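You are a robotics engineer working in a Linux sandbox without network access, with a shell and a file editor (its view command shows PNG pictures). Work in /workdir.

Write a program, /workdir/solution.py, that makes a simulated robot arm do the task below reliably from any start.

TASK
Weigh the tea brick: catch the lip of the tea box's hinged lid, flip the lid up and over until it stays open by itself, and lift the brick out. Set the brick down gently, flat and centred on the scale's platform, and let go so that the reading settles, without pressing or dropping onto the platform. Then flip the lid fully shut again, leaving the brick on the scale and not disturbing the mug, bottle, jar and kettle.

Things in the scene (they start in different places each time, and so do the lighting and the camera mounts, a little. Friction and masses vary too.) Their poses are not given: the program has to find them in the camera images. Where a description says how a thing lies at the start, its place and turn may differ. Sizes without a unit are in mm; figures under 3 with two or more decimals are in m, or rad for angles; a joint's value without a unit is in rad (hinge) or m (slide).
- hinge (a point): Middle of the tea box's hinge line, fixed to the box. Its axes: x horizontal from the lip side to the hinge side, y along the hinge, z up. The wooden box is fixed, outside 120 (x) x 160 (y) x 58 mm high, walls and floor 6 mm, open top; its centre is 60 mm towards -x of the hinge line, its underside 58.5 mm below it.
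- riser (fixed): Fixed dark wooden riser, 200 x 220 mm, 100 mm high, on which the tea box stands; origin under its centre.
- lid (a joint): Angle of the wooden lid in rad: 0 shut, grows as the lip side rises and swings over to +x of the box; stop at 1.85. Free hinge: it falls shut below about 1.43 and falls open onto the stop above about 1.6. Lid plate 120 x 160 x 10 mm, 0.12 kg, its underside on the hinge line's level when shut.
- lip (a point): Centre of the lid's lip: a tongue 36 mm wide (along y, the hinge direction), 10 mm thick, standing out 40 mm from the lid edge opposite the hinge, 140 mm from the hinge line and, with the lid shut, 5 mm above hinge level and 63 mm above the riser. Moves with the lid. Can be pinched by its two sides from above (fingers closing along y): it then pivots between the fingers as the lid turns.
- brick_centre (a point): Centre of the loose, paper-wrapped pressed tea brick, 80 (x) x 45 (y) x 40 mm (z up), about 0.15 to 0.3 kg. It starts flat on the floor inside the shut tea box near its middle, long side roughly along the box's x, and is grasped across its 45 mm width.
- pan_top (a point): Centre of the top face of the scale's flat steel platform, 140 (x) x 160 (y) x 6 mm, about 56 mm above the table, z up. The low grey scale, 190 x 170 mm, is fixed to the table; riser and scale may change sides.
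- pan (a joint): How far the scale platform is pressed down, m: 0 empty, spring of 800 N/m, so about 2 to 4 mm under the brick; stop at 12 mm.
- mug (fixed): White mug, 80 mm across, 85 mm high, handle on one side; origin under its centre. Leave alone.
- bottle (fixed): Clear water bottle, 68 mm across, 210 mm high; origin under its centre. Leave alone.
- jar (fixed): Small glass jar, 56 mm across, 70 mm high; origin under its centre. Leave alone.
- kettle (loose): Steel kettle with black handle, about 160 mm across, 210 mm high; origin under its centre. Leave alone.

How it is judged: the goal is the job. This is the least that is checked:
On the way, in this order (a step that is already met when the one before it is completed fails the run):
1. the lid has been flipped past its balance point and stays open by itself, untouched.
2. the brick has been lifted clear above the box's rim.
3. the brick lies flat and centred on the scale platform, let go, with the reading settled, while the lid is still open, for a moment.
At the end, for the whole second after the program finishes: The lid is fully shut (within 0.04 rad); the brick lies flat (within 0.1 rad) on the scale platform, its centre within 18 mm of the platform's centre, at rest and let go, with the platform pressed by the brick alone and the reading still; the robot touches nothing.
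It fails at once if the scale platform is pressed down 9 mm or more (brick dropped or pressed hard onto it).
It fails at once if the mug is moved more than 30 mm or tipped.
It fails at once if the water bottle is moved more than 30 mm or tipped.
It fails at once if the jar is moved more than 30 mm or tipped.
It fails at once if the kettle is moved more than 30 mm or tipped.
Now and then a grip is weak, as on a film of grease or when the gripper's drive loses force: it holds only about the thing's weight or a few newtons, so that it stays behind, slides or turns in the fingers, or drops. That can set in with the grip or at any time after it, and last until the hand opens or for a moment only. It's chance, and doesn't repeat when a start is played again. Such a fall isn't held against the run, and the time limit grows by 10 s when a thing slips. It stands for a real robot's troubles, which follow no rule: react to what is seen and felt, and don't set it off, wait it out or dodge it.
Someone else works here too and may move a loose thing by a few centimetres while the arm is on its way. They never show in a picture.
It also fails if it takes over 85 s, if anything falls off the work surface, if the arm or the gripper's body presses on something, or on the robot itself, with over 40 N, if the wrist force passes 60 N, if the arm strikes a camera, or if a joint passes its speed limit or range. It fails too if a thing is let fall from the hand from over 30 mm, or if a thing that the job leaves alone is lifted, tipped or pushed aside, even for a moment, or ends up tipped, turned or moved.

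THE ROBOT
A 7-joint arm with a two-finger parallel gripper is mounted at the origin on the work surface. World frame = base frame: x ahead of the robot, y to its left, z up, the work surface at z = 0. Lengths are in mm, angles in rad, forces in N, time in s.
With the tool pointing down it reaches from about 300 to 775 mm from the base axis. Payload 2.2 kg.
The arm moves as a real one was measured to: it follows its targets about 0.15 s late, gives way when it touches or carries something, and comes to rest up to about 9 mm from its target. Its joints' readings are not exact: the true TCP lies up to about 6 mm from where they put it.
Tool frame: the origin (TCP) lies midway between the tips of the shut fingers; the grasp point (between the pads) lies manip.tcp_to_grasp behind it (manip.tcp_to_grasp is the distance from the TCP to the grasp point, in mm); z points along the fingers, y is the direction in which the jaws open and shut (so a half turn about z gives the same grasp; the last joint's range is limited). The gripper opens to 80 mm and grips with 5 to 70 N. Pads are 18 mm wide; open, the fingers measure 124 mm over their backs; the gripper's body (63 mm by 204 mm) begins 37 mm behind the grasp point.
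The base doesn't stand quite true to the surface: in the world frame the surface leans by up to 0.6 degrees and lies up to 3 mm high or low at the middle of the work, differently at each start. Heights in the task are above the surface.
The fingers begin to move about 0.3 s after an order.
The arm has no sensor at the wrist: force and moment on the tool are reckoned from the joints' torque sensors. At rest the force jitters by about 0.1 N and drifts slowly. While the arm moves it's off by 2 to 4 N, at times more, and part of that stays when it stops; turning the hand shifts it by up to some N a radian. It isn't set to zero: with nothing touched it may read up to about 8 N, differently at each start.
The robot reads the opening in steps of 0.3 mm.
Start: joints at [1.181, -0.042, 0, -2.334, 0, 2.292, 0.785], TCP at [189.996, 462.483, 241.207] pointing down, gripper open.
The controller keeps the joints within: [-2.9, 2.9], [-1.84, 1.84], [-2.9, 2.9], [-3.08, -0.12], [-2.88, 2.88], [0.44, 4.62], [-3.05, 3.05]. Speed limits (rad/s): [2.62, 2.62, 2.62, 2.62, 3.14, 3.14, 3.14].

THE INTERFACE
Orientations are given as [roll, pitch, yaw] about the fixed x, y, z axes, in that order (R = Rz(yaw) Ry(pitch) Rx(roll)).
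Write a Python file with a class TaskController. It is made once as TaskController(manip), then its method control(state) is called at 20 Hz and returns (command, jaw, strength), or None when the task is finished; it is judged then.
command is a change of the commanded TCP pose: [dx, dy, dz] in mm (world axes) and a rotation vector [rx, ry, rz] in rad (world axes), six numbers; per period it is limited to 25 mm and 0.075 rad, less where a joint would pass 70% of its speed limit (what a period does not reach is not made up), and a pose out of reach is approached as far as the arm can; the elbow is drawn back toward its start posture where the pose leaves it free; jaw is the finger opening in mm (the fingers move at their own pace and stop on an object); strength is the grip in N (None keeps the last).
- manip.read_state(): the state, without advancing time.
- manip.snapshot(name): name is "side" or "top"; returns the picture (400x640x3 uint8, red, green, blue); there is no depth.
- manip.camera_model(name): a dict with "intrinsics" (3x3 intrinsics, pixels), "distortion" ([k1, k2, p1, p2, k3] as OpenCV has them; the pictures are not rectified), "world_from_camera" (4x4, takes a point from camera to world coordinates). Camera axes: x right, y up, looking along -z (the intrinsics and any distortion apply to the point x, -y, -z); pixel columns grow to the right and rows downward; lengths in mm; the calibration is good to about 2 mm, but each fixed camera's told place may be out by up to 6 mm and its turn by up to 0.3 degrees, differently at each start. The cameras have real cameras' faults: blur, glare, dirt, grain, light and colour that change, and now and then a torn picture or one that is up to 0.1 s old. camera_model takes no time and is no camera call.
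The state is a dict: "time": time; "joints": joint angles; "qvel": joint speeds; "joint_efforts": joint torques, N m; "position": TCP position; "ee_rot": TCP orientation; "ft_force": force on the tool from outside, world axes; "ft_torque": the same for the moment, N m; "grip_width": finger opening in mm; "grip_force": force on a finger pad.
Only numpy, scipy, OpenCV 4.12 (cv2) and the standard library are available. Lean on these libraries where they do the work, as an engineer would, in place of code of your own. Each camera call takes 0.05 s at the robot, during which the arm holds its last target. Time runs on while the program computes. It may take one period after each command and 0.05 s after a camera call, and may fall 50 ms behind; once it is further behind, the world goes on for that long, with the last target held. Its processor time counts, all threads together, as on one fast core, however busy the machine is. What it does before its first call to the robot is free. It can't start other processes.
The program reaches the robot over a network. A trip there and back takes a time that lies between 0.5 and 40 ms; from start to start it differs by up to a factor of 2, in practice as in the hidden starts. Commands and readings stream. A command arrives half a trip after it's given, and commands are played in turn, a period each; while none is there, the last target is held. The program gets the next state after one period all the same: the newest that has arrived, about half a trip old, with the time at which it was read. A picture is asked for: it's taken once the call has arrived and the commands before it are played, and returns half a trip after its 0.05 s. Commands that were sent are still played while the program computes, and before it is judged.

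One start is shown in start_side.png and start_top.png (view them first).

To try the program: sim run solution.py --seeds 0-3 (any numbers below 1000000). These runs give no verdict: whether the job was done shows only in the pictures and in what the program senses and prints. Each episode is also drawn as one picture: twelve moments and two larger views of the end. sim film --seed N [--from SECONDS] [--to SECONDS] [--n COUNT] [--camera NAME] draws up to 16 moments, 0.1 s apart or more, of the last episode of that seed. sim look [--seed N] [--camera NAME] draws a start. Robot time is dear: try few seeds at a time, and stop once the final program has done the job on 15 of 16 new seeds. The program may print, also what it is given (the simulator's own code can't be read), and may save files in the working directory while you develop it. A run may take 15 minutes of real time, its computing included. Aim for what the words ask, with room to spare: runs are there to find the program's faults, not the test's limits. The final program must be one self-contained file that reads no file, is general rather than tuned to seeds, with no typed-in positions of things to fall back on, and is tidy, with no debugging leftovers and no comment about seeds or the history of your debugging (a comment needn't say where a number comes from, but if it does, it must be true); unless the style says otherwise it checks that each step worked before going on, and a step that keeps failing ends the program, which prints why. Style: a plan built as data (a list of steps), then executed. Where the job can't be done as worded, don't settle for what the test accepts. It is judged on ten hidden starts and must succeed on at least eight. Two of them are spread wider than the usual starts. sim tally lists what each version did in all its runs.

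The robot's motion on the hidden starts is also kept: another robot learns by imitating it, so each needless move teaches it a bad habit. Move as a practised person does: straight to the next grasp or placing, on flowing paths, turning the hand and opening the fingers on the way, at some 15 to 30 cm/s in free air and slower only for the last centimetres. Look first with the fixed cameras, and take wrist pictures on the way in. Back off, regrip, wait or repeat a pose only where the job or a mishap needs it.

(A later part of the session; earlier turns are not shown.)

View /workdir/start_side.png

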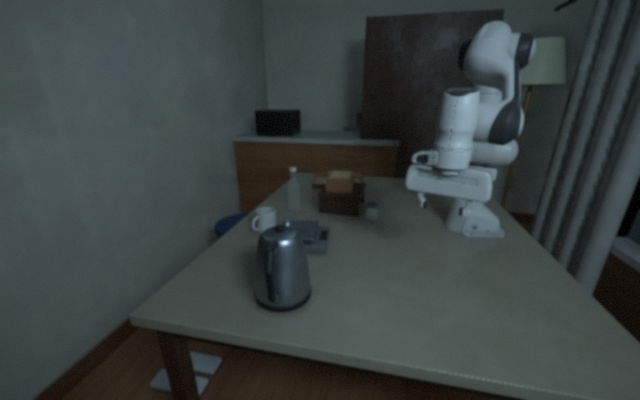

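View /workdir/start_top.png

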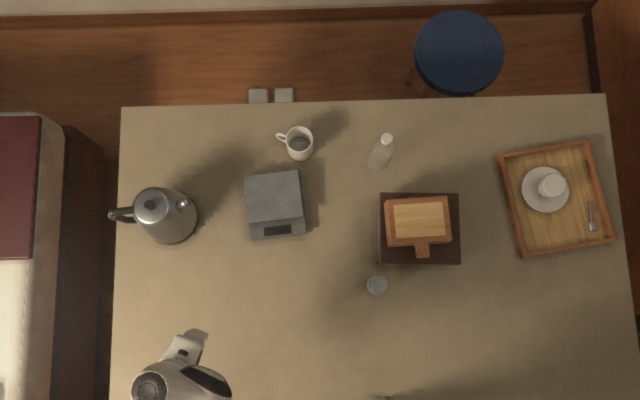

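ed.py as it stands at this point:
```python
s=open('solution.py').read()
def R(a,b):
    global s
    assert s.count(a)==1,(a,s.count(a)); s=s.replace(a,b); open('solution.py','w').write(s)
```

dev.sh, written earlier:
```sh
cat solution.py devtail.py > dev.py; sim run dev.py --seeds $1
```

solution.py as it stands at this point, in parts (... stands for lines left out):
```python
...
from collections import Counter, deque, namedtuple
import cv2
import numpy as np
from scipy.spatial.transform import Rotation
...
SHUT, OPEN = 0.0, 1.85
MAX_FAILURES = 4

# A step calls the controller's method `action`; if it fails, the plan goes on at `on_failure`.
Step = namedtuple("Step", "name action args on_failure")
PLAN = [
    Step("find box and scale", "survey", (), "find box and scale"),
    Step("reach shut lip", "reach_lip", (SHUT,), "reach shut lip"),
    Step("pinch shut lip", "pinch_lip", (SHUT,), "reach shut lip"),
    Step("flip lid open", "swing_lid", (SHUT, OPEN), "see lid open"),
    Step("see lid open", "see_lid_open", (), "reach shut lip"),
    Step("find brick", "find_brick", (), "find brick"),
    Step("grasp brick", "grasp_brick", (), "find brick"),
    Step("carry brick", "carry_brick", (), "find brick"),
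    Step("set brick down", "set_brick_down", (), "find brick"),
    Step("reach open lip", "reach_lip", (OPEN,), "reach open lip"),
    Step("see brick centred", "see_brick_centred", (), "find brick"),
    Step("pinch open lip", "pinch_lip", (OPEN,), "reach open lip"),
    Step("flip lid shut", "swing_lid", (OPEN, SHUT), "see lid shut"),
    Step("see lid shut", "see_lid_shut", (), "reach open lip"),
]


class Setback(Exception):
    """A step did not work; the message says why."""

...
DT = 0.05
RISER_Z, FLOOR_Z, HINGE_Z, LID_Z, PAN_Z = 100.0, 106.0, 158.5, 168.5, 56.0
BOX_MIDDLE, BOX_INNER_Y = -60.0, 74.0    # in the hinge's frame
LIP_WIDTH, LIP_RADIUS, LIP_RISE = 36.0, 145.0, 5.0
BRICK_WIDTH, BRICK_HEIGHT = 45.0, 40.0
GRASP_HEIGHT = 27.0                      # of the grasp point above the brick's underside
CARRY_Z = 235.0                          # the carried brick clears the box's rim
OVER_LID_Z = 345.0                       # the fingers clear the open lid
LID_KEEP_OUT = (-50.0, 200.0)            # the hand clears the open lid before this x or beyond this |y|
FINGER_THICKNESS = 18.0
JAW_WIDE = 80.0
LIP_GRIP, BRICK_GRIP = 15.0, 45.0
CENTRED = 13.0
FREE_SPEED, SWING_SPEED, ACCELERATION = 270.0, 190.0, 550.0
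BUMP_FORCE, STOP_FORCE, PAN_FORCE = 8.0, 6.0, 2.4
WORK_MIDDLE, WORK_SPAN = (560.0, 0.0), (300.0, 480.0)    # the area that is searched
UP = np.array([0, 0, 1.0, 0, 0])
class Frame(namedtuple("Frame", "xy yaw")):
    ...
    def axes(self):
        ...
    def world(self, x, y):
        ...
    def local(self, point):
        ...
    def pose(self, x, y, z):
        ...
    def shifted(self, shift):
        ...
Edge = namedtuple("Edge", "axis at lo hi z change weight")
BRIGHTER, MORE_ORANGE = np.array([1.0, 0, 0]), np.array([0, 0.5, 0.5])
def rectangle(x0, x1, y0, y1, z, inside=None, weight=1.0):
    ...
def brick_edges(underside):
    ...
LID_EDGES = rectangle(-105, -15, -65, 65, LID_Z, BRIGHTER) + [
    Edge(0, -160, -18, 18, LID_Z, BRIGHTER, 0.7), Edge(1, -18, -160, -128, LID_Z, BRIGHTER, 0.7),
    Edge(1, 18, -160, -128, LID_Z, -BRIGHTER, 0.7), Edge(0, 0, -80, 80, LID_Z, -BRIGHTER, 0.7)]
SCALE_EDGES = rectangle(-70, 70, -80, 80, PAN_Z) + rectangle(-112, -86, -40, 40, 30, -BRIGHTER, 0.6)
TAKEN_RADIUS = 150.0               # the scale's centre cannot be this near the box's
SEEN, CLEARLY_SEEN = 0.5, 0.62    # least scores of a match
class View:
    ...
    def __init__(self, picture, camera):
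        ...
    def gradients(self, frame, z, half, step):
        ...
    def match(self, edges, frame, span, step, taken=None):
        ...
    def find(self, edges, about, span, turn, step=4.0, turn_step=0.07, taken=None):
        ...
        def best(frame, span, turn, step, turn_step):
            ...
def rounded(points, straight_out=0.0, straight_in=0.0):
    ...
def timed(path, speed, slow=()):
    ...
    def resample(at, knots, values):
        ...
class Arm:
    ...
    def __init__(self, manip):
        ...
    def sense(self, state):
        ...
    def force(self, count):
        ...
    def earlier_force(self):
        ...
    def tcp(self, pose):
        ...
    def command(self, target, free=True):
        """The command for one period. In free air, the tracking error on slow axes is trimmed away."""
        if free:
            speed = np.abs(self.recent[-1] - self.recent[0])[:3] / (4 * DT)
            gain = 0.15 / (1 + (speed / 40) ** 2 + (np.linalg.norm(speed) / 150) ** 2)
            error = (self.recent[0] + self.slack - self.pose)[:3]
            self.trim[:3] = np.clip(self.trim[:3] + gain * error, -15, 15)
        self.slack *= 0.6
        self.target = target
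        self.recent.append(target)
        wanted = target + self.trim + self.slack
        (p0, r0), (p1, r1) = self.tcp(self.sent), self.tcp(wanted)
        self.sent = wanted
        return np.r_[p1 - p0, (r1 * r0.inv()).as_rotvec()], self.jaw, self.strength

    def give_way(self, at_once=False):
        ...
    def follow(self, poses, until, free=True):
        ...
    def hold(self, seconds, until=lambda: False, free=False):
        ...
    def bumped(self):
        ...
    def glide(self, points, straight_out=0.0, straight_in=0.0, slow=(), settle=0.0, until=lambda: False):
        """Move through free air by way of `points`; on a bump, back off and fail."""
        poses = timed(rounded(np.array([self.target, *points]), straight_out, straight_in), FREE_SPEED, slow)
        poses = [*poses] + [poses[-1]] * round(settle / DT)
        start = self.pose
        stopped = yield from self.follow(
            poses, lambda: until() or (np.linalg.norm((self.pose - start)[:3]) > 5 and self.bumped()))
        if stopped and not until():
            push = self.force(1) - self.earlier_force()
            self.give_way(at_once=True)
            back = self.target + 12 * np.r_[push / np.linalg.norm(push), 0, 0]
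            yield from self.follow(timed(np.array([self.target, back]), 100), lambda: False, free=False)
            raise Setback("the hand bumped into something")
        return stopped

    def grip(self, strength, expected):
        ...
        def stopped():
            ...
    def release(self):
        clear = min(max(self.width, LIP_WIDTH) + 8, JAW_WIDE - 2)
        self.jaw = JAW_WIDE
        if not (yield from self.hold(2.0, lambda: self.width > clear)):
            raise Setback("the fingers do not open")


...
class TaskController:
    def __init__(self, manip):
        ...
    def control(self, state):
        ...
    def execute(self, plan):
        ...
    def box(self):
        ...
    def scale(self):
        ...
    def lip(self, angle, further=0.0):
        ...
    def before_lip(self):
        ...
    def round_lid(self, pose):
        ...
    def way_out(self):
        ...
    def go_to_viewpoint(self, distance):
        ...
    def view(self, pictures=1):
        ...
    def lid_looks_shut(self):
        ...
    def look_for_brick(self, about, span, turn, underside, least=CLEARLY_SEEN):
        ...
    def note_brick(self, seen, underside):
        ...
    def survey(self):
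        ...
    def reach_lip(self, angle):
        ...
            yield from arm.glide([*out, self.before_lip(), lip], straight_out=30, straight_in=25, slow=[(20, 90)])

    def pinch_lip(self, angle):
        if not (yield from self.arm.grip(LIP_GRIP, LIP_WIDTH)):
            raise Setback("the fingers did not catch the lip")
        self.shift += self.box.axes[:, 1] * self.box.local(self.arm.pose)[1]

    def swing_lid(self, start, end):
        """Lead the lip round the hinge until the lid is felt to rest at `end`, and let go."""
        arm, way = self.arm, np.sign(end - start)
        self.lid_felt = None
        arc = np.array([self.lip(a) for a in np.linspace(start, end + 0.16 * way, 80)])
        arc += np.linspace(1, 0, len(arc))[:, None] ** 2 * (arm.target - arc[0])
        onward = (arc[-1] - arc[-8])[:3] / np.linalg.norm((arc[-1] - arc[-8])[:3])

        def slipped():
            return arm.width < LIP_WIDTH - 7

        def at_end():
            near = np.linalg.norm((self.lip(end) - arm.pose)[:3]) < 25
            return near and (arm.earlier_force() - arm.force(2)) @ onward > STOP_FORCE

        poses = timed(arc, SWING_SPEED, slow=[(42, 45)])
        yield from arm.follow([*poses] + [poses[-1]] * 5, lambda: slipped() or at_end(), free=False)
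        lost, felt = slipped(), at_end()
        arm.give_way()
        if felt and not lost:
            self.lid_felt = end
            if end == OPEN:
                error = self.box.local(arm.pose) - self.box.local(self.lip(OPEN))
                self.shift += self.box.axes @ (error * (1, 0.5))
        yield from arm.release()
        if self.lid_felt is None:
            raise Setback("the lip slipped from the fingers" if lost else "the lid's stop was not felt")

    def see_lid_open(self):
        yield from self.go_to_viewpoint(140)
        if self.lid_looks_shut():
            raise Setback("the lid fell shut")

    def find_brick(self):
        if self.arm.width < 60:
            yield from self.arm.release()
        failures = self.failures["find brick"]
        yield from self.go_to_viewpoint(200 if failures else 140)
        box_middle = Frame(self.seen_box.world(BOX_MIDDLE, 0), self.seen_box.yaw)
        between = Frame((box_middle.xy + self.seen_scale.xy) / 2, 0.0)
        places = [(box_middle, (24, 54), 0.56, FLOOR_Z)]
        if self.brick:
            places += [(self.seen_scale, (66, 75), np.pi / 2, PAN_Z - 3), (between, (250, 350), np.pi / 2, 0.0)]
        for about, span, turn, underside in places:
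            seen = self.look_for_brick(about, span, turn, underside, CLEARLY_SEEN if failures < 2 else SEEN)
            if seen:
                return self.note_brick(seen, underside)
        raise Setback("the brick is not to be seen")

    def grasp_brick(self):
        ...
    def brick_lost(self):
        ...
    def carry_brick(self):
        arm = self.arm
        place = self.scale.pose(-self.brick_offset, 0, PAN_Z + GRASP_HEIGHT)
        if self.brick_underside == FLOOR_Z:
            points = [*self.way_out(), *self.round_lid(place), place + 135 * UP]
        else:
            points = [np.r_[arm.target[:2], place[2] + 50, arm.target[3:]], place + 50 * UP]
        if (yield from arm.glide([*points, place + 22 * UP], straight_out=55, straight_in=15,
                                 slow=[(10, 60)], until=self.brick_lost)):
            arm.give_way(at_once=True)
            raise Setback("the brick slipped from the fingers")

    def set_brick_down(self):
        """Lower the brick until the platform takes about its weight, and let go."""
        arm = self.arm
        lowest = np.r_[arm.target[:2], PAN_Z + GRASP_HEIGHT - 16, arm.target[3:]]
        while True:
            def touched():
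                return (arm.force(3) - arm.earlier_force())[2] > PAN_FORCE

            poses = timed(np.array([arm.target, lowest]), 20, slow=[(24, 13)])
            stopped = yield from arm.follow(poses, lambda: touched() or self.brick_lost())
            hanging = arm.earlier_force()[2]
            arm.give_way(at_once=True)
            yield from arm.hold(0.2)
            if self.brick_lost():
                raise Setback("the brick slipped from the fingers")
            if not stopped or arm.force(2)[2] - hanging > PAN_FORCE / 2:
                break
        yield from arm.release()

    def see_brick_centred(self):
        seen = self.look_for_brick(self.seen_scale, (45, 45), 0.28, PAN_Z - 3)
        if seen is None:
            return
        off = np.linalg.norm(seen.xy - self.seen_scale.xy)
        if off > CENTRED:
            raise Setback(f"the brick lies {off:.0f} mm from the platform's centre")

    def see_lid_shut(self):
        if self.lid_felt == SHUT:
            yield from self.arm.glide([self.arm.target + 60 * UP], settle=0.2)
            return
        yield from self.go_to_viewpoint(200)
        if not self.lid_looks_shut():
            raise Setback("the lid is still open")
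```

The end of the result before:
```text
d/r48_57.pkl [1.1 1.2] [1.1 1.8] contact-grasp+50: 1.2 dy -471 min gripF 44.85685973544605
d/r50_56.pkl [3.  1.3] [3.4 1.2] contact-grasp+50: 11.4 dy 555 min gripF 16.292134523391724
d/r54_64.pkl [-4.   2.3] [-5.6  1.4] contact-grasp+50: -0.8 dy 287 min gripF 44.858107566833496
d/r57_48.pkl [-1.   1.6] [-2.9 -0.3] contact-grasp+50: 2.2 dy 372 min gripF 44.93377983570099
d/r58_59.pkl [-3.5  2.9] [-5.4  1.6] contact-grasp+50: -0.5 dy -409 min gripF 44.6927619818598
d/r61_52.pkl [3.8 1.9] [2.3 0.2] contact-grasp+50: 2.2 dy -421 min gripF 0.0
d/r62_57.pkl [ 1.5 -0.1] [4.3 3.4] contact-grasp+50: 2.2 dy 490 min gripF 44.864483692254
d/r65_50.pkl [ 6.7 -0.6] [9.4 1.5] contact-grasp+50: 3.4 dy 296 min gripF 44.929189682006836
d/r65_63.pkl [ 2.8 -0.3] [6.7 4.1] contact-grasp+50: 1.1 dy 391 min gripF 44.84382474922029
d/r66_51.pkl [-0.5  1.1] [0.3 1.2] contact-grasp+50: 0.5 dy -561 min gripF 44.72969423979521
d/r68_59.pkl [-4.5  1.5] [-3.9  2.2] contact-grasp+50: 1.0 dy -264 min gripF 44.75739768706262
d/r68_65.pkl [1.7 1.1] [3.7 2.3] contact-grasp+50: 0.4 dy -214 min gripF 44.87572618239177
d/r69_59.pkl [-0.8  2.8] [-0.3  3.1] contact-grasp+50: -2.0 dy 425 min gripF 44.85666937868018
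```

```bash
cd /workdir; python3 - <<'E'
from ed import R
R('''    Step("flip lid open", "swing_lid", (SHUT, OPEN), "see lid open"),
    Step("see lid open", "see_lid_open", (), "reach shut lip"),''','''    Step("flip lid open", "swing_lid", (SHUT, OPEN, 0.24), "clear the view"),
    Step("clear the view", "clear_view", (), "clear the view"),
    Step("see lid open", "see_lid_open", (), "reach shut lip"),''')
R('''    Step("flip lid shut", "swing_lid", (OPEN, SHUT), "see lid shut"),
    Step("see lid shut", "see_lid_shut", (), "reach open lip"),''','''    Step("flip lid shut", "swing_lid", (OPEN, SHUT, -0.14), "withdraw"),
    Step("withdraw", "withdraw", (), "withdraw"),
    Step("check lid shut", "check_lid_shut", (), "reach open lip"),''')
R('''        wanted = target + self.trim + self.slack
        (p0, r0), (p1, r1) = self.tcp(self.sent), self.tcp(wanted)
        self.sent = wanted
''','''        change = target + self.trim + self.slack - self.sent
        change /= max(1, np.linalg.norm(change[:3]) / MAX_STEP, np.linalg.norm(change[3:]) / MAX_TURN)
        (p0, r0), (p1, r1) = self.tcp(self.sent), self.tcp(self.sent + change)
        self.sent = self.sent + change
''')
R('''DT = 0.05
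''','''DT, MAX_STEP, MAX_TURN = 0.05, 18.0, 0.07    # the period, and the most that is commanded in one
''')
R('''        start = self.pose
        stopped = yield from self.follow(
            poses, lambda: until() or (np.linalg.norm((self.pose - start)[:3]) > 5 and self.bumped()))
''','''        stopped = yield from self.follow(poses, lambda: until() or self.bumped())
''')
R('''            raise Setback("the fingers do not open")
''','''            raise Setback("the fingers do not open")
        self.forces = deque([self.forces[-1]], maxlen=self.forces.maxlen)
''')
a=open('solution.py').read(); i=a.index("    def swing_lid"); j=a.index("    def find_brick")
R(a[i:j],'''    def swing_lid(self, start, end, overrun):
        """Lead the lip round the hinge until the lid is felt to rest at `end`, and let go."""
        arm, pinched_at = self.arm, self.arm.pose
        self.lid_felt = None
        arc = np.array([self.lip(a) for a in np.linspace(start, end + overrun, 80)])
        arc += np.linspace(1, 0, len(arc))[:, None] ** 2 * (arm.target - arc[0])
        onward = (arc[-1] - self.lip(end))[:3]
        onward /= np.linalg.norm(onward)

        def slipped():
            return arm.width < LIP_WIDTH - 7

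        def at_end():
            near = np.linalg.norm((self.lip(end) - arm.pose)[:3]) < 30
            return near and (arm.earlier_force() - arm.force(2)) @ onward > STOP_FORCE

        poses = timed(arc, SWING_SPEED, slow=[(abs(overrun) * LIP_RADIUS + 16, 45)])
        yield from arm.follow([*poses] + [poses[-1]] * 5, lambda: slipped() or at_end(), free=False)
        lost, felt = slipped(), at_end()
        if not lost:
            arm.give_way()
        if felt and not lost:
            self.lid_felt = end
            if end == OPEN:
                self.locate_hinge(pinched_at, arm.pose)
        yield from arm.release()
        if self.lid_felt is None:
            raise Setback("the lip slipped from the fingers" if lost else "the lid's stop was not felt")

    def locate_hinge(self, shut_pose, open_pose):
        """Correct the shift: the hinge is the centre of the turn that took the hand from pose to pose."""
        middle_x, middle_y = self.box.local((shut_pose + open_pose) / 2)
        hinge_x = middle_x + (open_pose[2] - shut_pose[2]) / 2 / np.tan(OPEN / 2)
        self.shift += self.box.axes @ (hinge_x, middle_y)

    def clear_view(self):
        yield from self.go_to_viewpoint(140)

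    def see_lid_open(self):
        if self.lid_looks_shut():
            raise Setback("the lid fell shut")

''')
R('''place + 22 * UP], straight_out=55, straight_in=15,
                                 slow=[(10, 60)], until=self.brick_lost)):
            arm.give_way(at_once=True)
''','''place + 26 * UP], straight_out=62, straight_in=15,
                                 slow=[(10, 60)], until=self.brick_lost)):
''')
R("lowest]), 20, slow=[(24, 13)]","lowest]), 21, slow=[(23, 13)]")
a=open('solution.py').read(); i=a.index("    def see_lid_shut")
R(a[i:],'''    def withdraw(self):
        if self.lid_felt == SHUT:
            yield from self.arm.glide([self.arm.target + 60 * UP], settle=0.2)
        else:
            yield from self.go_to_viewpoint(200)

    def check_lid_shut(self):
        if self.lid_felt != SHUT and not self.lid_looks_shut():
            raise Setback("the lid is still open")
''')
E
sh dev.sh 11,14-22 | grep -v -e drawn -e 'z168' -e z56
```

```text
seed 11: ran (26.31 s, 0.4 s of it while the program computed)
  peaks (forces smoothed over 0.04 s; joint_speed as a share of its limit): {'wrist_N': 18.16, 'joint_speed': 0.31}
  printed:
       find z146 score 0.76 [502.  276.4] -0.023
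       find z93 score 0.64 [ 495.9 -281.8] -0.182
    Done: the brick is on the scale and the lid is shut.
    survey 0.0 | reach_lip 0.0 | pinch_lip 3.0 | swing_lid 3.9 | clear_view 6.8 | see_lid_open 8.2 | find_brick 8.2 | grasp_brick 8.2 | carry_brick 11.0 | set_brick_down 14.4 | reach_lip 17.0 | see_brick_centred 20.4 | pinch_lip 20.4 | swing_lid 21.4 | withdraw 24.1 | check_lid_shut 25.0
    shift [ 9.1 -2.3] offset -0.1
    release z 82.5 rise 3.2 weight 1.3
    r56_49
seed 14: ran (25.68 s, 0.48 s of it while the program computed)
  peaks (forces smoothed over 0.04 s; joint_speed as a share of its limit): {'wrist_N': 13.98, 'joint_speed': 0.33}
  printed:
       find z146 score 0.78 [ 623.3 -122.3] 0.047
       find z93 score 0.73 [492.5 113.7] 0.177
    Done: the brick is on the scale and the lid is shut.
    survey 0.0 | reach_lip 0.0 | pinch_lip 4.3 | swing_lid 5.2 | clear_view 7.9 | see_lid_open 9.4 | find_brick 9.4 | grasp_brick 9.4 | carry_brick 12.1 | set_brick_down 14.4 | reach_lip 17.4 | see_brick_centred 19.8 | pinch_lip 19.8 | swing_lid 20.8 | withdraw 23.5 | check_lid_shut 24.4
    shift [ 0.7 -8.8] offset -0.5
    release z 78.2 rise 4.2 weight 2.5
    r68_49
seed 15: ran (24.96 s, 0.35 s of it while the program computed)
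  peaks (forces smoothed over 0.04 s; joint_speed as a share of its limit): {'wrist_N': 15.05, 'joint_speed': 0.28}
  printed:
       find z146 score 0.78 [521.8 206.8] -0.149
       find z93 score 0.73 [ 543.  -100.1] -0.079
    Done: the brick is on the scale and the lid is shut.
    survey 0.0 | reach_lip 0.0 | pinch_lip 3.1 | swing_lid 4.0 | clear_view 6.9 | see_lid_open 8.3 | find_brick 8.3 | grasp_brick 8.3 | carry_brick 11.1 | set_brick_down 13.6 | reach_lip 16.5 | see_brick_centred 19.0 | pinch_lip 19.0 | swing_lid 20.1 | withdraw 22.8 | check_lid_shut 23.6
    shift [ 4.2 -8.1] offset -0.2
    release z 78.6 rise 4.2 weight 1.6
    r57_53
seed 16: ran (32.92 s, 0.5 s of it while the program computed)
  peaks (forces smoothed over 0.04 s; joint_speed as a share of its limit): {'wrist_N': 13.76, 'joint_speed': 0.34}
  printed:
       find z146 score 0.79 [ 607.  -228.4] -0.126
    carry brick: the brick slipped from the fingers
       find z146 score 0.78 [ 607.5 -231.6] -0.126
       find z93 score 0.74 [628.3 231.3] 0.21
    Done: the brick is on the scale and the lid is shut.
    survey 0.0 | reach_lip 0.0 | pinch_lip 4.7 | swing_lid 5.6 | clear_view 8.2 | see_lid_open 9.7 | find_brick 9.7 | grasp_brick 9.7 | carry_brick 12.4 | find_brick 13.0 | grasp_brick 15.4 | carry_brick 18.1 | set_brick_down 21.2 | reach_lip 23.8 | see_brick_centred 26.9 | pinch_lip 26.9 | swing_lid 27.9 | withdraw 30.7 | check_lid_shut 31.6
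    shift [-1.7  4.5] offset -0.4
    release z 81.8 rise 2.0 weight 2.6
    r66_62
seed 17: ran (25.89 s, 0.23 s of it while the program computed)
  peaks (forces smoothed over 0.04 s; joint_speed as a share of its limit): {'wrist_N': 18.83, 'joint_speed': 0.31}
  printed:
       find z146 score 0.80 [576.1 171.5] -0.191
       find z93 score 0.68 [ 545.6 -281.6] 0.042
    Done: the brick is on the scale and the lid is shut.
    survey 0.0 | reach_lip 0.0 | pinch_lip 3.3 | swing_lid 4.2 | clear_view 7.1 | see_lid_open 8.5 | find_brick 8.5 | grasp_brick 8.5 | carry_brick 11.2 | set_brick_down 14.3 | reach_lip 17.1 | see_brick_centred 20.0 | pinch_lip 20.0 | swing_lid 21.0 | withdraw 23.7 | check_lid_shut 24.6
    shift [  5.  -10.9] offset 0.4
    release z 79.7 rise 2.9 weight 1.2
    r62_54
seed 18: ran (26.92 s, 0.3 s of it while the program computed)
  peaks (forces smoothed over 0.04 s; joint_speed as a share of its limit): {'wrist_N': 15.82, 'joint_speed': 0.32}
  printed:
       find z146 score 0.79 [ 439.5 -251.6] 0.084
       find z93 score 0.75 [599.8 261.5] 0.042
    Done: the brick is on the scale and the lid is shut.
    survey 0.0 | reach_lip 0.0 | pinch_lip 4.3 | swing_lid 5.2 | clear_view 7.8 | see_lid_open 9.2 | find_brick 9.2 | grasp_brick 9.2 | carry_brick 11.9 | set_brick_down 15.3 | reach_lip 17.7 | see_brick_centred 21.1 | pinch_lip 21.1 | swing_lid 22.1 | withdraw 24.7 | check_lid_shut 25.6
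    shift [-1.5 -7.6] offset -0.3
    release z 86.1 rise 1.9 weight 2.2
    r49_60
seed 19: ran (26.38 s, 0.43 s of it while the program computed)
  peaks (forces smoothed over 0.04 s; joint_speed as a share of its limit): {'wrist_N': 14.75, 'joint_speed': 0.34}
  printed:
       find z146 score 0.77 [ 628.6 -165.6] -0.205
       find z93 score 0.75 [633.  227.8] 0.033
    Done: the brick is on the scale and the lid is shut.
    survey 0.0 | reach_lip 0.0 | pinch_lip 4.4 | swing_lid 5.3 | clear_view 8.1 | see_lid_open 9.6 | find_brick 9.6 | grasp_brick 9.6 | carry_brick 12.3 | set_brick_down 15.2 | reach_lip 17.6 | see_brick_centred 20.4 | pinch_lip 20.4 | swing_lid 21.4 | withdraw 24.2 | check_lid_shut 25.1
    shift [ -2.5 -13.8] offset -1.6
    release z 85.5 rise 2.0 weight 1.0
    r68_63
seed 20: ran (27.06 s, 0.36 s of it while the program computed)
  peaks (forces smoothed over 0.04 s; joint_speed as a share of its limit): {'wrist_N': 15.76, 'joint_speed': 0.3}
  printed:
       find z146 score 0.76 [ 507.  -205.5] 0.014
       find z93 score 0.74 [443.5 310.9] 0.28
    Done: the brick is on the scale and the lid is shut.
    survey 0.0 | reach_lip 0.0 | pinch_lip 4.2 | swing_lid 5.1 | clear_view 7.7 | see_lid_open 9.1 | find_brick 9.1 | grasp_brick 9.1 | carry_brick 11.8 | set_brick_down 15.0 | reach_lip 18.0 | see_brick_centred 21.2 | pinch_lip 21.2 | swing_lid 22.2 | withdraw 24.9 | check_lid_shut 25.8
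    shift [-0.6  5.8] offset -0.3
    release z 77.7 rise 3.1 weight 1.8
    r57_44
seed 21: ran (24.39 s, 0.25 s of it while the program computed)
  peaks (forces smoothed over 0.04 s; joint_speed as a share of its limit): {'wrist_N': 16.14, 'joint_speed': 0.34}
  printed:
       find z146 score 0.80 [590.7 154.2] -0.014
       find z93 score 0.72 [ 589.5 -183.2] -0.238
    Done: the brick is on the scale and the lid is shut.
    survey 0.0 | reach_lip 0.0 | pinch_lip 3.3 | swing_lid 4.2 | clear_view 6.7 | see_lid_open 8.1 | find_brick 8.1 | grasp_brick 8.1 | carry_brick 10.8 | set_brick_down 13.4 | reach_lip 16.0 | see_brick_centred 18.5 | pinch_lip 18.5 | swing_lid 19.5 | withdraw 22.2 | check_lid_shut 23.1
    shift [-4.3 -9.6] offset -1.0
    release z 82.9 rise 3.9 weight 2.5
    r65_58
seed 22: ran (25.32 s, 0.23 s of it while the program computed)
  peaks (forces smoothed over 0.04 s; joint_speed as a share of its limit): {'wrist_N': 15.5, 'joint_speed': 0.33}
  printed:
       find z146 score 0.79 [ 584.3 -111.7] -0.014
       find z93 score 0.70 [576.  174.2] 0.201
    Done: the brick is on the scale and the lid is shut.
    survey 0.0 | reach_lip 0.0 | pinch_lip 3.9 | swing_lid 4.8 | clear_view 7.6 | see_lid_open 9.1 | find_brick 9.1 | grasp_brick 9.1 | carry_brick 11.8 | set_brick_down 14.2 | reach_lip 17.1 | see_brick_centred 19.4 | pinch_lip 19.4 | swing_lid 20.4 | withdraw 23.1 | check_lid_shut 24.0
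    shift [3.3 0.1] offset -0.8
    release z 79.5 rise 4.0 weight 2.1
    r64_57
10 run
```

```bash
cd /workdir; cat > t7.py <<'E'
import pickle,numpy as np,glob
np.set_printoptions(linewidth=220,suppress=True,precision=1)
res={}
for f in sorted(glob.glob('d/r*.pkl')):
    L=pickle.load(open(f,'rb'))['log']; t=[l['tag'] for l in L]; F=np.array([l['ft_force'][2] for l in L]); Z=np.array([l['pose'][2] for l in L])
    i=[k for k in range(len(L)) if t[k]=='set_brick_down']
    if not i: continue
    k=[k for k in i if L[k]['jaw']==0][-1]; rise=F[k:k+5].mean()-np.median(F[i[0]-10:max(i[0]+3,k-14)]); zc=Z[k+2]+rise/.8
    for n,ex,W in((3,5,25),(3,8,35),(4,8,35),(5,10,40)):
        sig=np.array([F[j-n+1:j+1].mean()-np.median(F[j-W+1:j-ex+1]) for j in i]); z=Z[i]
        r=[sig[z>zc+1].max()]
        for th in (1.8,2.1,2.4):
            h=np.where((sig>th)&(z<zc+1))[0]; r.append(zc-z[h[0]] if len(h) else np.nan)
        res.setdefault((n,ex,W),[]).append(r)
    print(f,'contact %.1f final depression %.1f'%(zc,rise/.8),end=' | ')
for k,v in res.items():
    v=np.array(v); print('\n',k,'noise max',np.sort(v[:,0])[-6:],'depth mean',np.nanmean(v[:,1:],0),'max',np.nanmax(v[:,1:],0),np.isnan(v).sum(0))
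E
python3 t7.py; time sim look --seed 100 --camera top; ls -t pics | head -3
```

```text
d/r48_57.pkl contact 86.0 final depression 1.5 | d/r49_60.pkl contact 88.4 final depression 2.6 | d/r50_56.pkl contact 95.8 final depression 3.2 | d/r54_64.pkl contact 83.3 final depression 4.2 | d/r56_49.pkl contact 86.4 final depression 4.0 | d/r57_44.pkl contact 81.3 final depression 3.9 | d/r57_48.pkl contact 86.8 final depression 4.8 | d/r57_53.pkl contact 83.7 final depression 5.3 | d/r58_59.pkl contact 83.8 final depression 4.2 | d/r61_52.pkl contact 87.0 final depression 3.4 | d/r62_54.pkl contact 83.1 final depression 3.7 | d/r62_57.pkl contact 87.0 final depression 2.0 | d/r64_57.pkl contact 84.2 final depression 5.0 | d/r65_50.pkl contact 87.7 final depression 3.8 | d/r65_58.pkl contact 87.5 final depression 4.9 | d/r65_63.pkl contact 86.0 final depression 2.9 | d/r66_51.pkl contact 84.9 final depression 4.9 | d/r66_62.pkl contact 83.9 final depression 2.5 | d/r68_49.pkl contact 83.4 final depression 5.5 | d/r68_59.pkl contact 86.3 final depression 2.3 | d/r68_63.pkl contact 88.2 final depression 3.0 | d/r68_65.pkl contact 84.9 final depression 4.4 | d/r69_59.pkl contact 82.8 final depression 6.0 | 
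 (3, 5, 25) noise max [1.1 1.2 1.2 1.4 1.5 1.7] depth mean [2.8 3.5 4. ] max [4.4 6.1 6.1] [0 0 1 1]

 (3, 8, 35) noise max [1.2 1.2 1.2 1.4 1.4 1.9] depth mean [2.8 3.4 3.9] max [4.4 5.6 6.1] [0 0 0 1]

 (4, 8, 35) noise max [1.2 1.2 1.3 1.4 1.4 1.8] depth mean [3.1 3.6 4.1] max [4.6 5.6 6.1] [0 0 1 1]

 (5, 10, 40) noise max [0.9 1.1 1.1 1.3 1.3 1.7] depth mean [3.2 3.6 4.2] max [4.8 5.1 6.1] [0 0 0 1]
picture: /workdir/pics/look_1.png
look_1.png
film_47_22.png
film_47_21.png

real	0m2.197s
user	0m0.026s
sys	0m0.011s
```

```bash
cd /workdir; mkdir -p lk; for s in $(seq 200 279); do p=$(sim look --seed $s --camera top | awk '{print $2}'); mv $p lk/$s.png; done; cat > t8.py <<'E'
from solution import *
import pickle,glob
cam=pickle.load(open('d/g0.pkl','rb'))['top_cam']; o=[]; rows=[]
for f in sorted(glob.glob('lk/*.png')):
    im=cv2.imread(f); v=View(im[...,::-1],cam); A=Frame(np.array(WORK_MIDDLE),0.)
    b=v.find(LID_EDGES,A,WORK_SPAN,.7); s=v.find(SCALE_EDGES,A,WORK_SPAN,.7,taken=b[1].world(-60,0))
    rows.append([b[0],s[0],*b[1].xy,b[1].yaw,*s[1].xy,s[1].yaw,*b[1].local(s[1].xy)]); rows[-1][-1]=abs(rows[-1][-1])
    for F,z,c in((b[1],168,(0,255,0)),(s[1],56,(0,0,255))):
        p=v.projection@np.r_[F.xy,z,1]; cv2.circle(im,tuple((p[:2]/p[2]).astype(int)),3,c,-1)
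    cv2.putText(im,f[3:6],(100,110),0,.7,(255,255,255),2)
    o.append(cv2.resize(im[85:325,90:530],None,fx=.56,fy=.56,interpolation=cv2.INTER_AREA))
np.set_printoptions(suppress=True,precision=2,linewidth=200); rows=np.array(rows); print(im.shape); print(np.sort(rows,0)[[0,1,2,-3,-2,-1]])
cv2.imwrite('d/o.png',np.vstack([np.hstack(o[i:i+8]) for i in range(0,80,8)]))
print([(200+i,rows[i,-2:].round()) for i in np.argsort(rows[:,-1])[:6]])
E
python3 t8.py
```

View /workdir/d/o.png

```text
(400, 640, 3)
[[   0.47    0.63  482.89 -295.64   -0.32  431.51 -312.43   -0.3  -254.42  213.85]
 [   0.63    0.64  491.36 -285.95   -0.27  453.23 -296.91   -0.28 -189.8   214.67]
 [   0.65    0.64  503.83 -281.53   -0.26  457.   -293.1    -0.28 -188.61  220.02]
 [   0.8     0.77  709.12  258.      0.25  688.88  282.45    0.29  203.61  540.68]
 [   0.8     0.78  709.56  277.62    0.27  693.51  289.82    0.3   206.61  555.08]
 [   0.8     0.78  711.95  303.98    0.29  695.07  301.25    0.32  214.03  582.07]]
[(np.int64(235), array([-40., 214.])), (np.int64(240), array([-72., 215.])), (np.int64(208), array([179., 220.])), (np.int64(229), array([-46., 230.])), (np.int64(230), array([-150.,  237.])), (np.int64(211), array([-94., 239.]))]
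```

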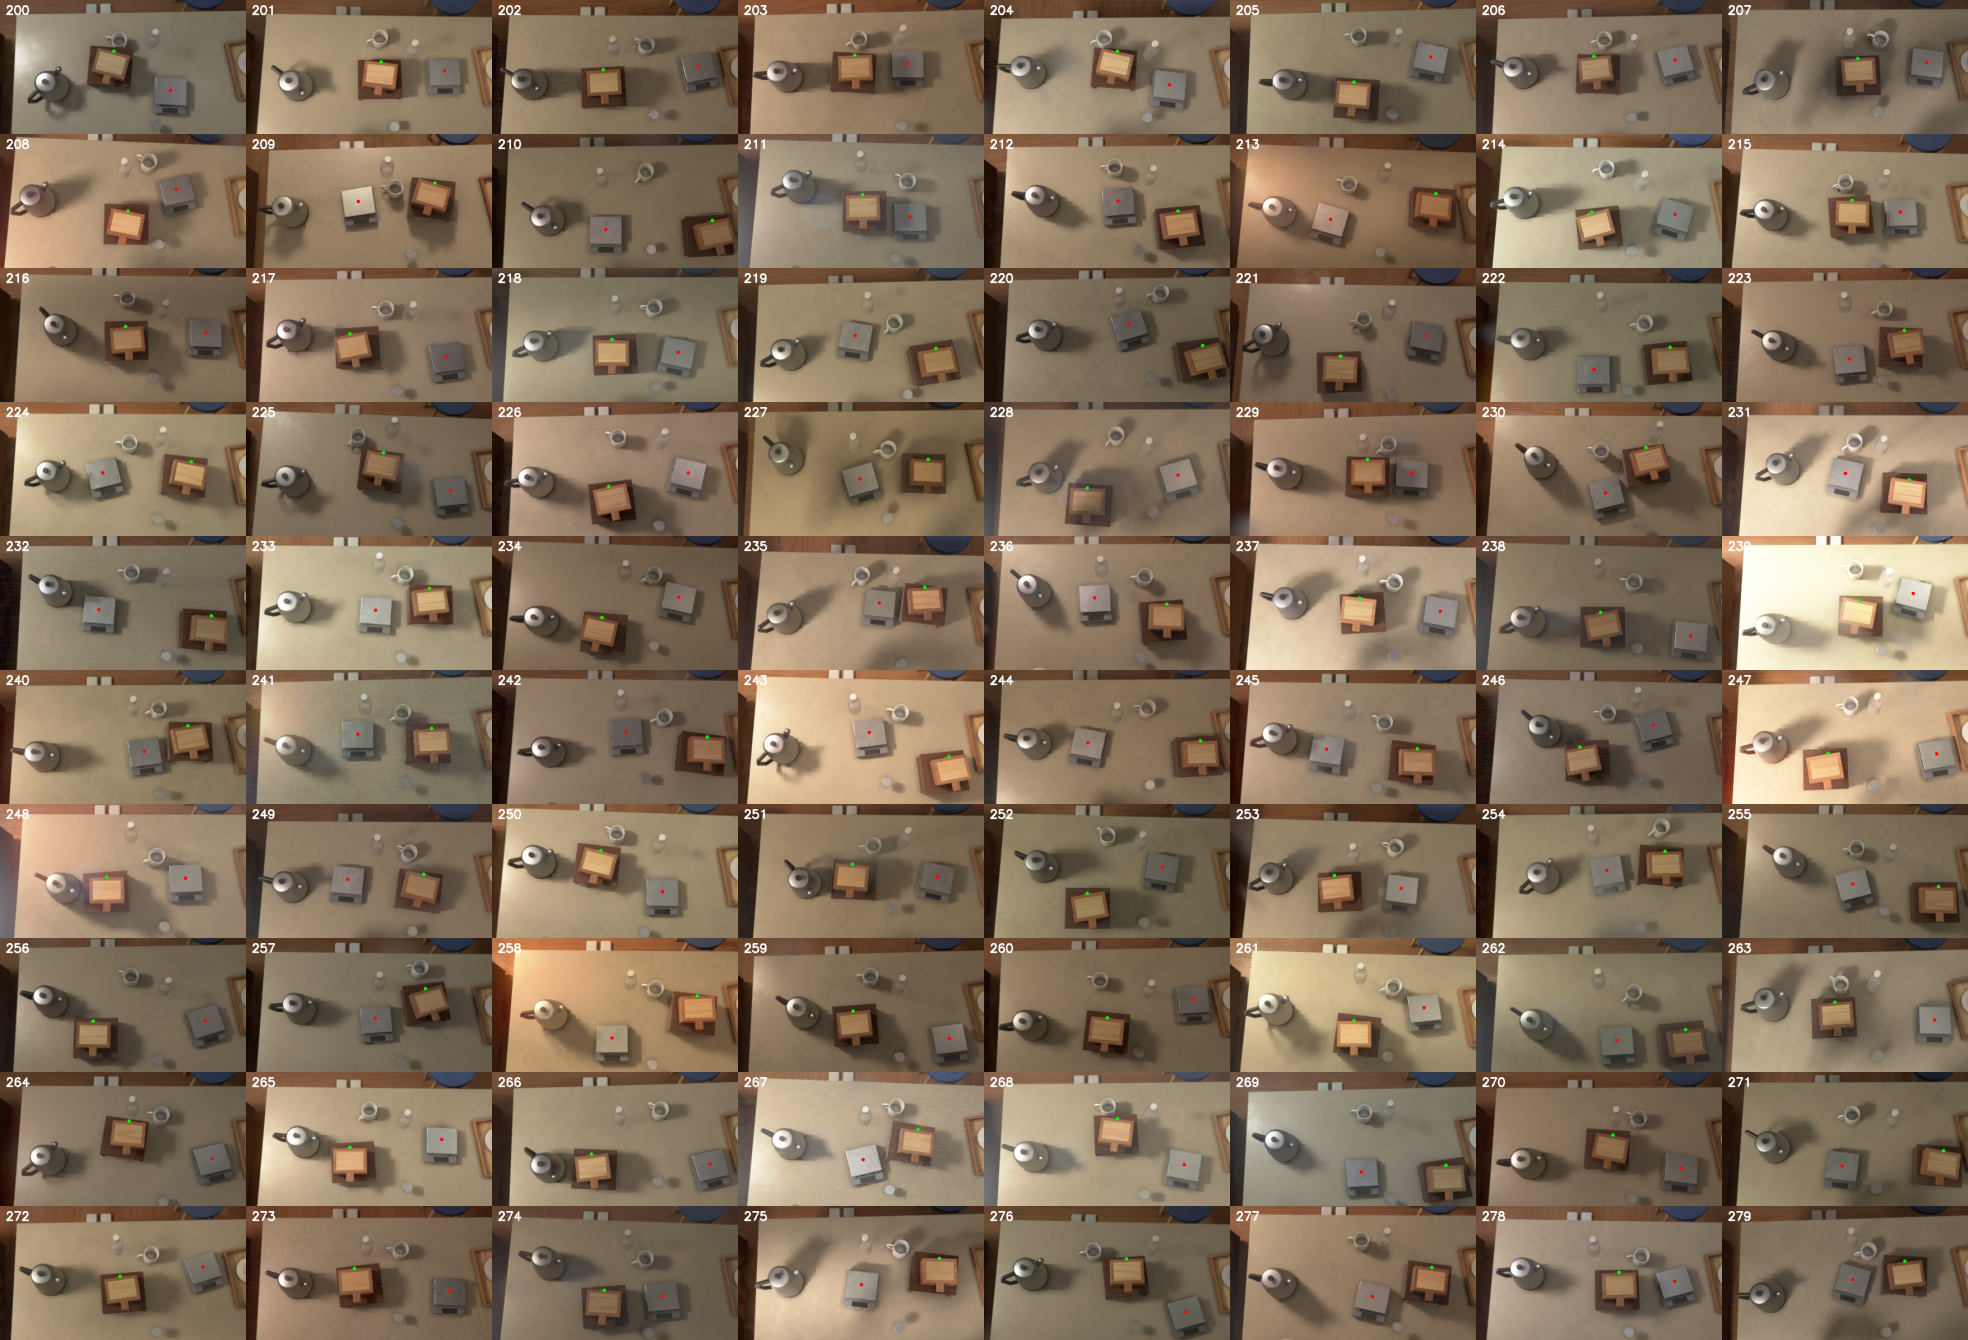

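```bash
cd /workdir; cat > t9.py <<'E'
from solution import *
import solution as S,pickle,glob
from multiprocessing import Pool
cam=pickle.load(open('d/g0.pkl','rb'))['top_cam']
W=np.array([1,.5,.5])*.6
V={'now':LID_EDGES,
 'outer':LID_EDGES+[Edge(1,-80,-120,0,LID_Z,BRIGHTER,.7),Edge(1,80,-120,0,LID_Z,-BRIGHTER,.7),Edge(0,-120,-80,-20,LID_Z,BRIGHTER,.4),Edge(0,-120,20,80,LID_Z,BRIGHTER,.4)]}
def f(p):
    v=View(cv2.imread(p)[...,::-1],cam); A=Frame(np.array(WORK_MIDDLE),0.); r=[]
    for E in V.values():
        b=v.find(E,A,WORK_SPAN,.7); r+=[b[0],v.find(E,A,WORK_SPAN,.7,taken=b[1].xy)[0]]
    s=v.find(SCALE_EDGES,A,WORK_SPAN,.7,taken=b[1].world(-60,0)); r+=[s[0]]
    return r
r=np.array(Pool(4).map(f,sorted(glob.glob('lk/*.png')))); np.set_printoptions(precision=2)
print(np.sort(r,0)[[0,1,2,40,-2,-1]]); print(r[28], np.argsort(r[:,-1])[:3])
cv2.imwrite('d/o.png',np.vstack([np.hstack([cv2.resize(cv2.imread(f'lk/{k}.png')[100:330,90:450],None,fx=2,fy=2) for k in ks]) for ks in((228,248),(251,245))]))
E
python3 t9.py
```

View /workdir/d/o.png

```text
[[0.47 0.3  0.6  0.25 0.63]
 [0.63 0.3  0.62 0.26 0.64]
 [0.65 0.33 0.62 0.26 0.64]
 [0.74 0.39 0.73 0.35 0.71]
 [0.8  0.51 0.8  0.46 0.78]
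 [0.8  0.52 0.81 0.46 0.78]]
[0.66 0.36 0.65 0.3  0.73] [72 21 54]
```

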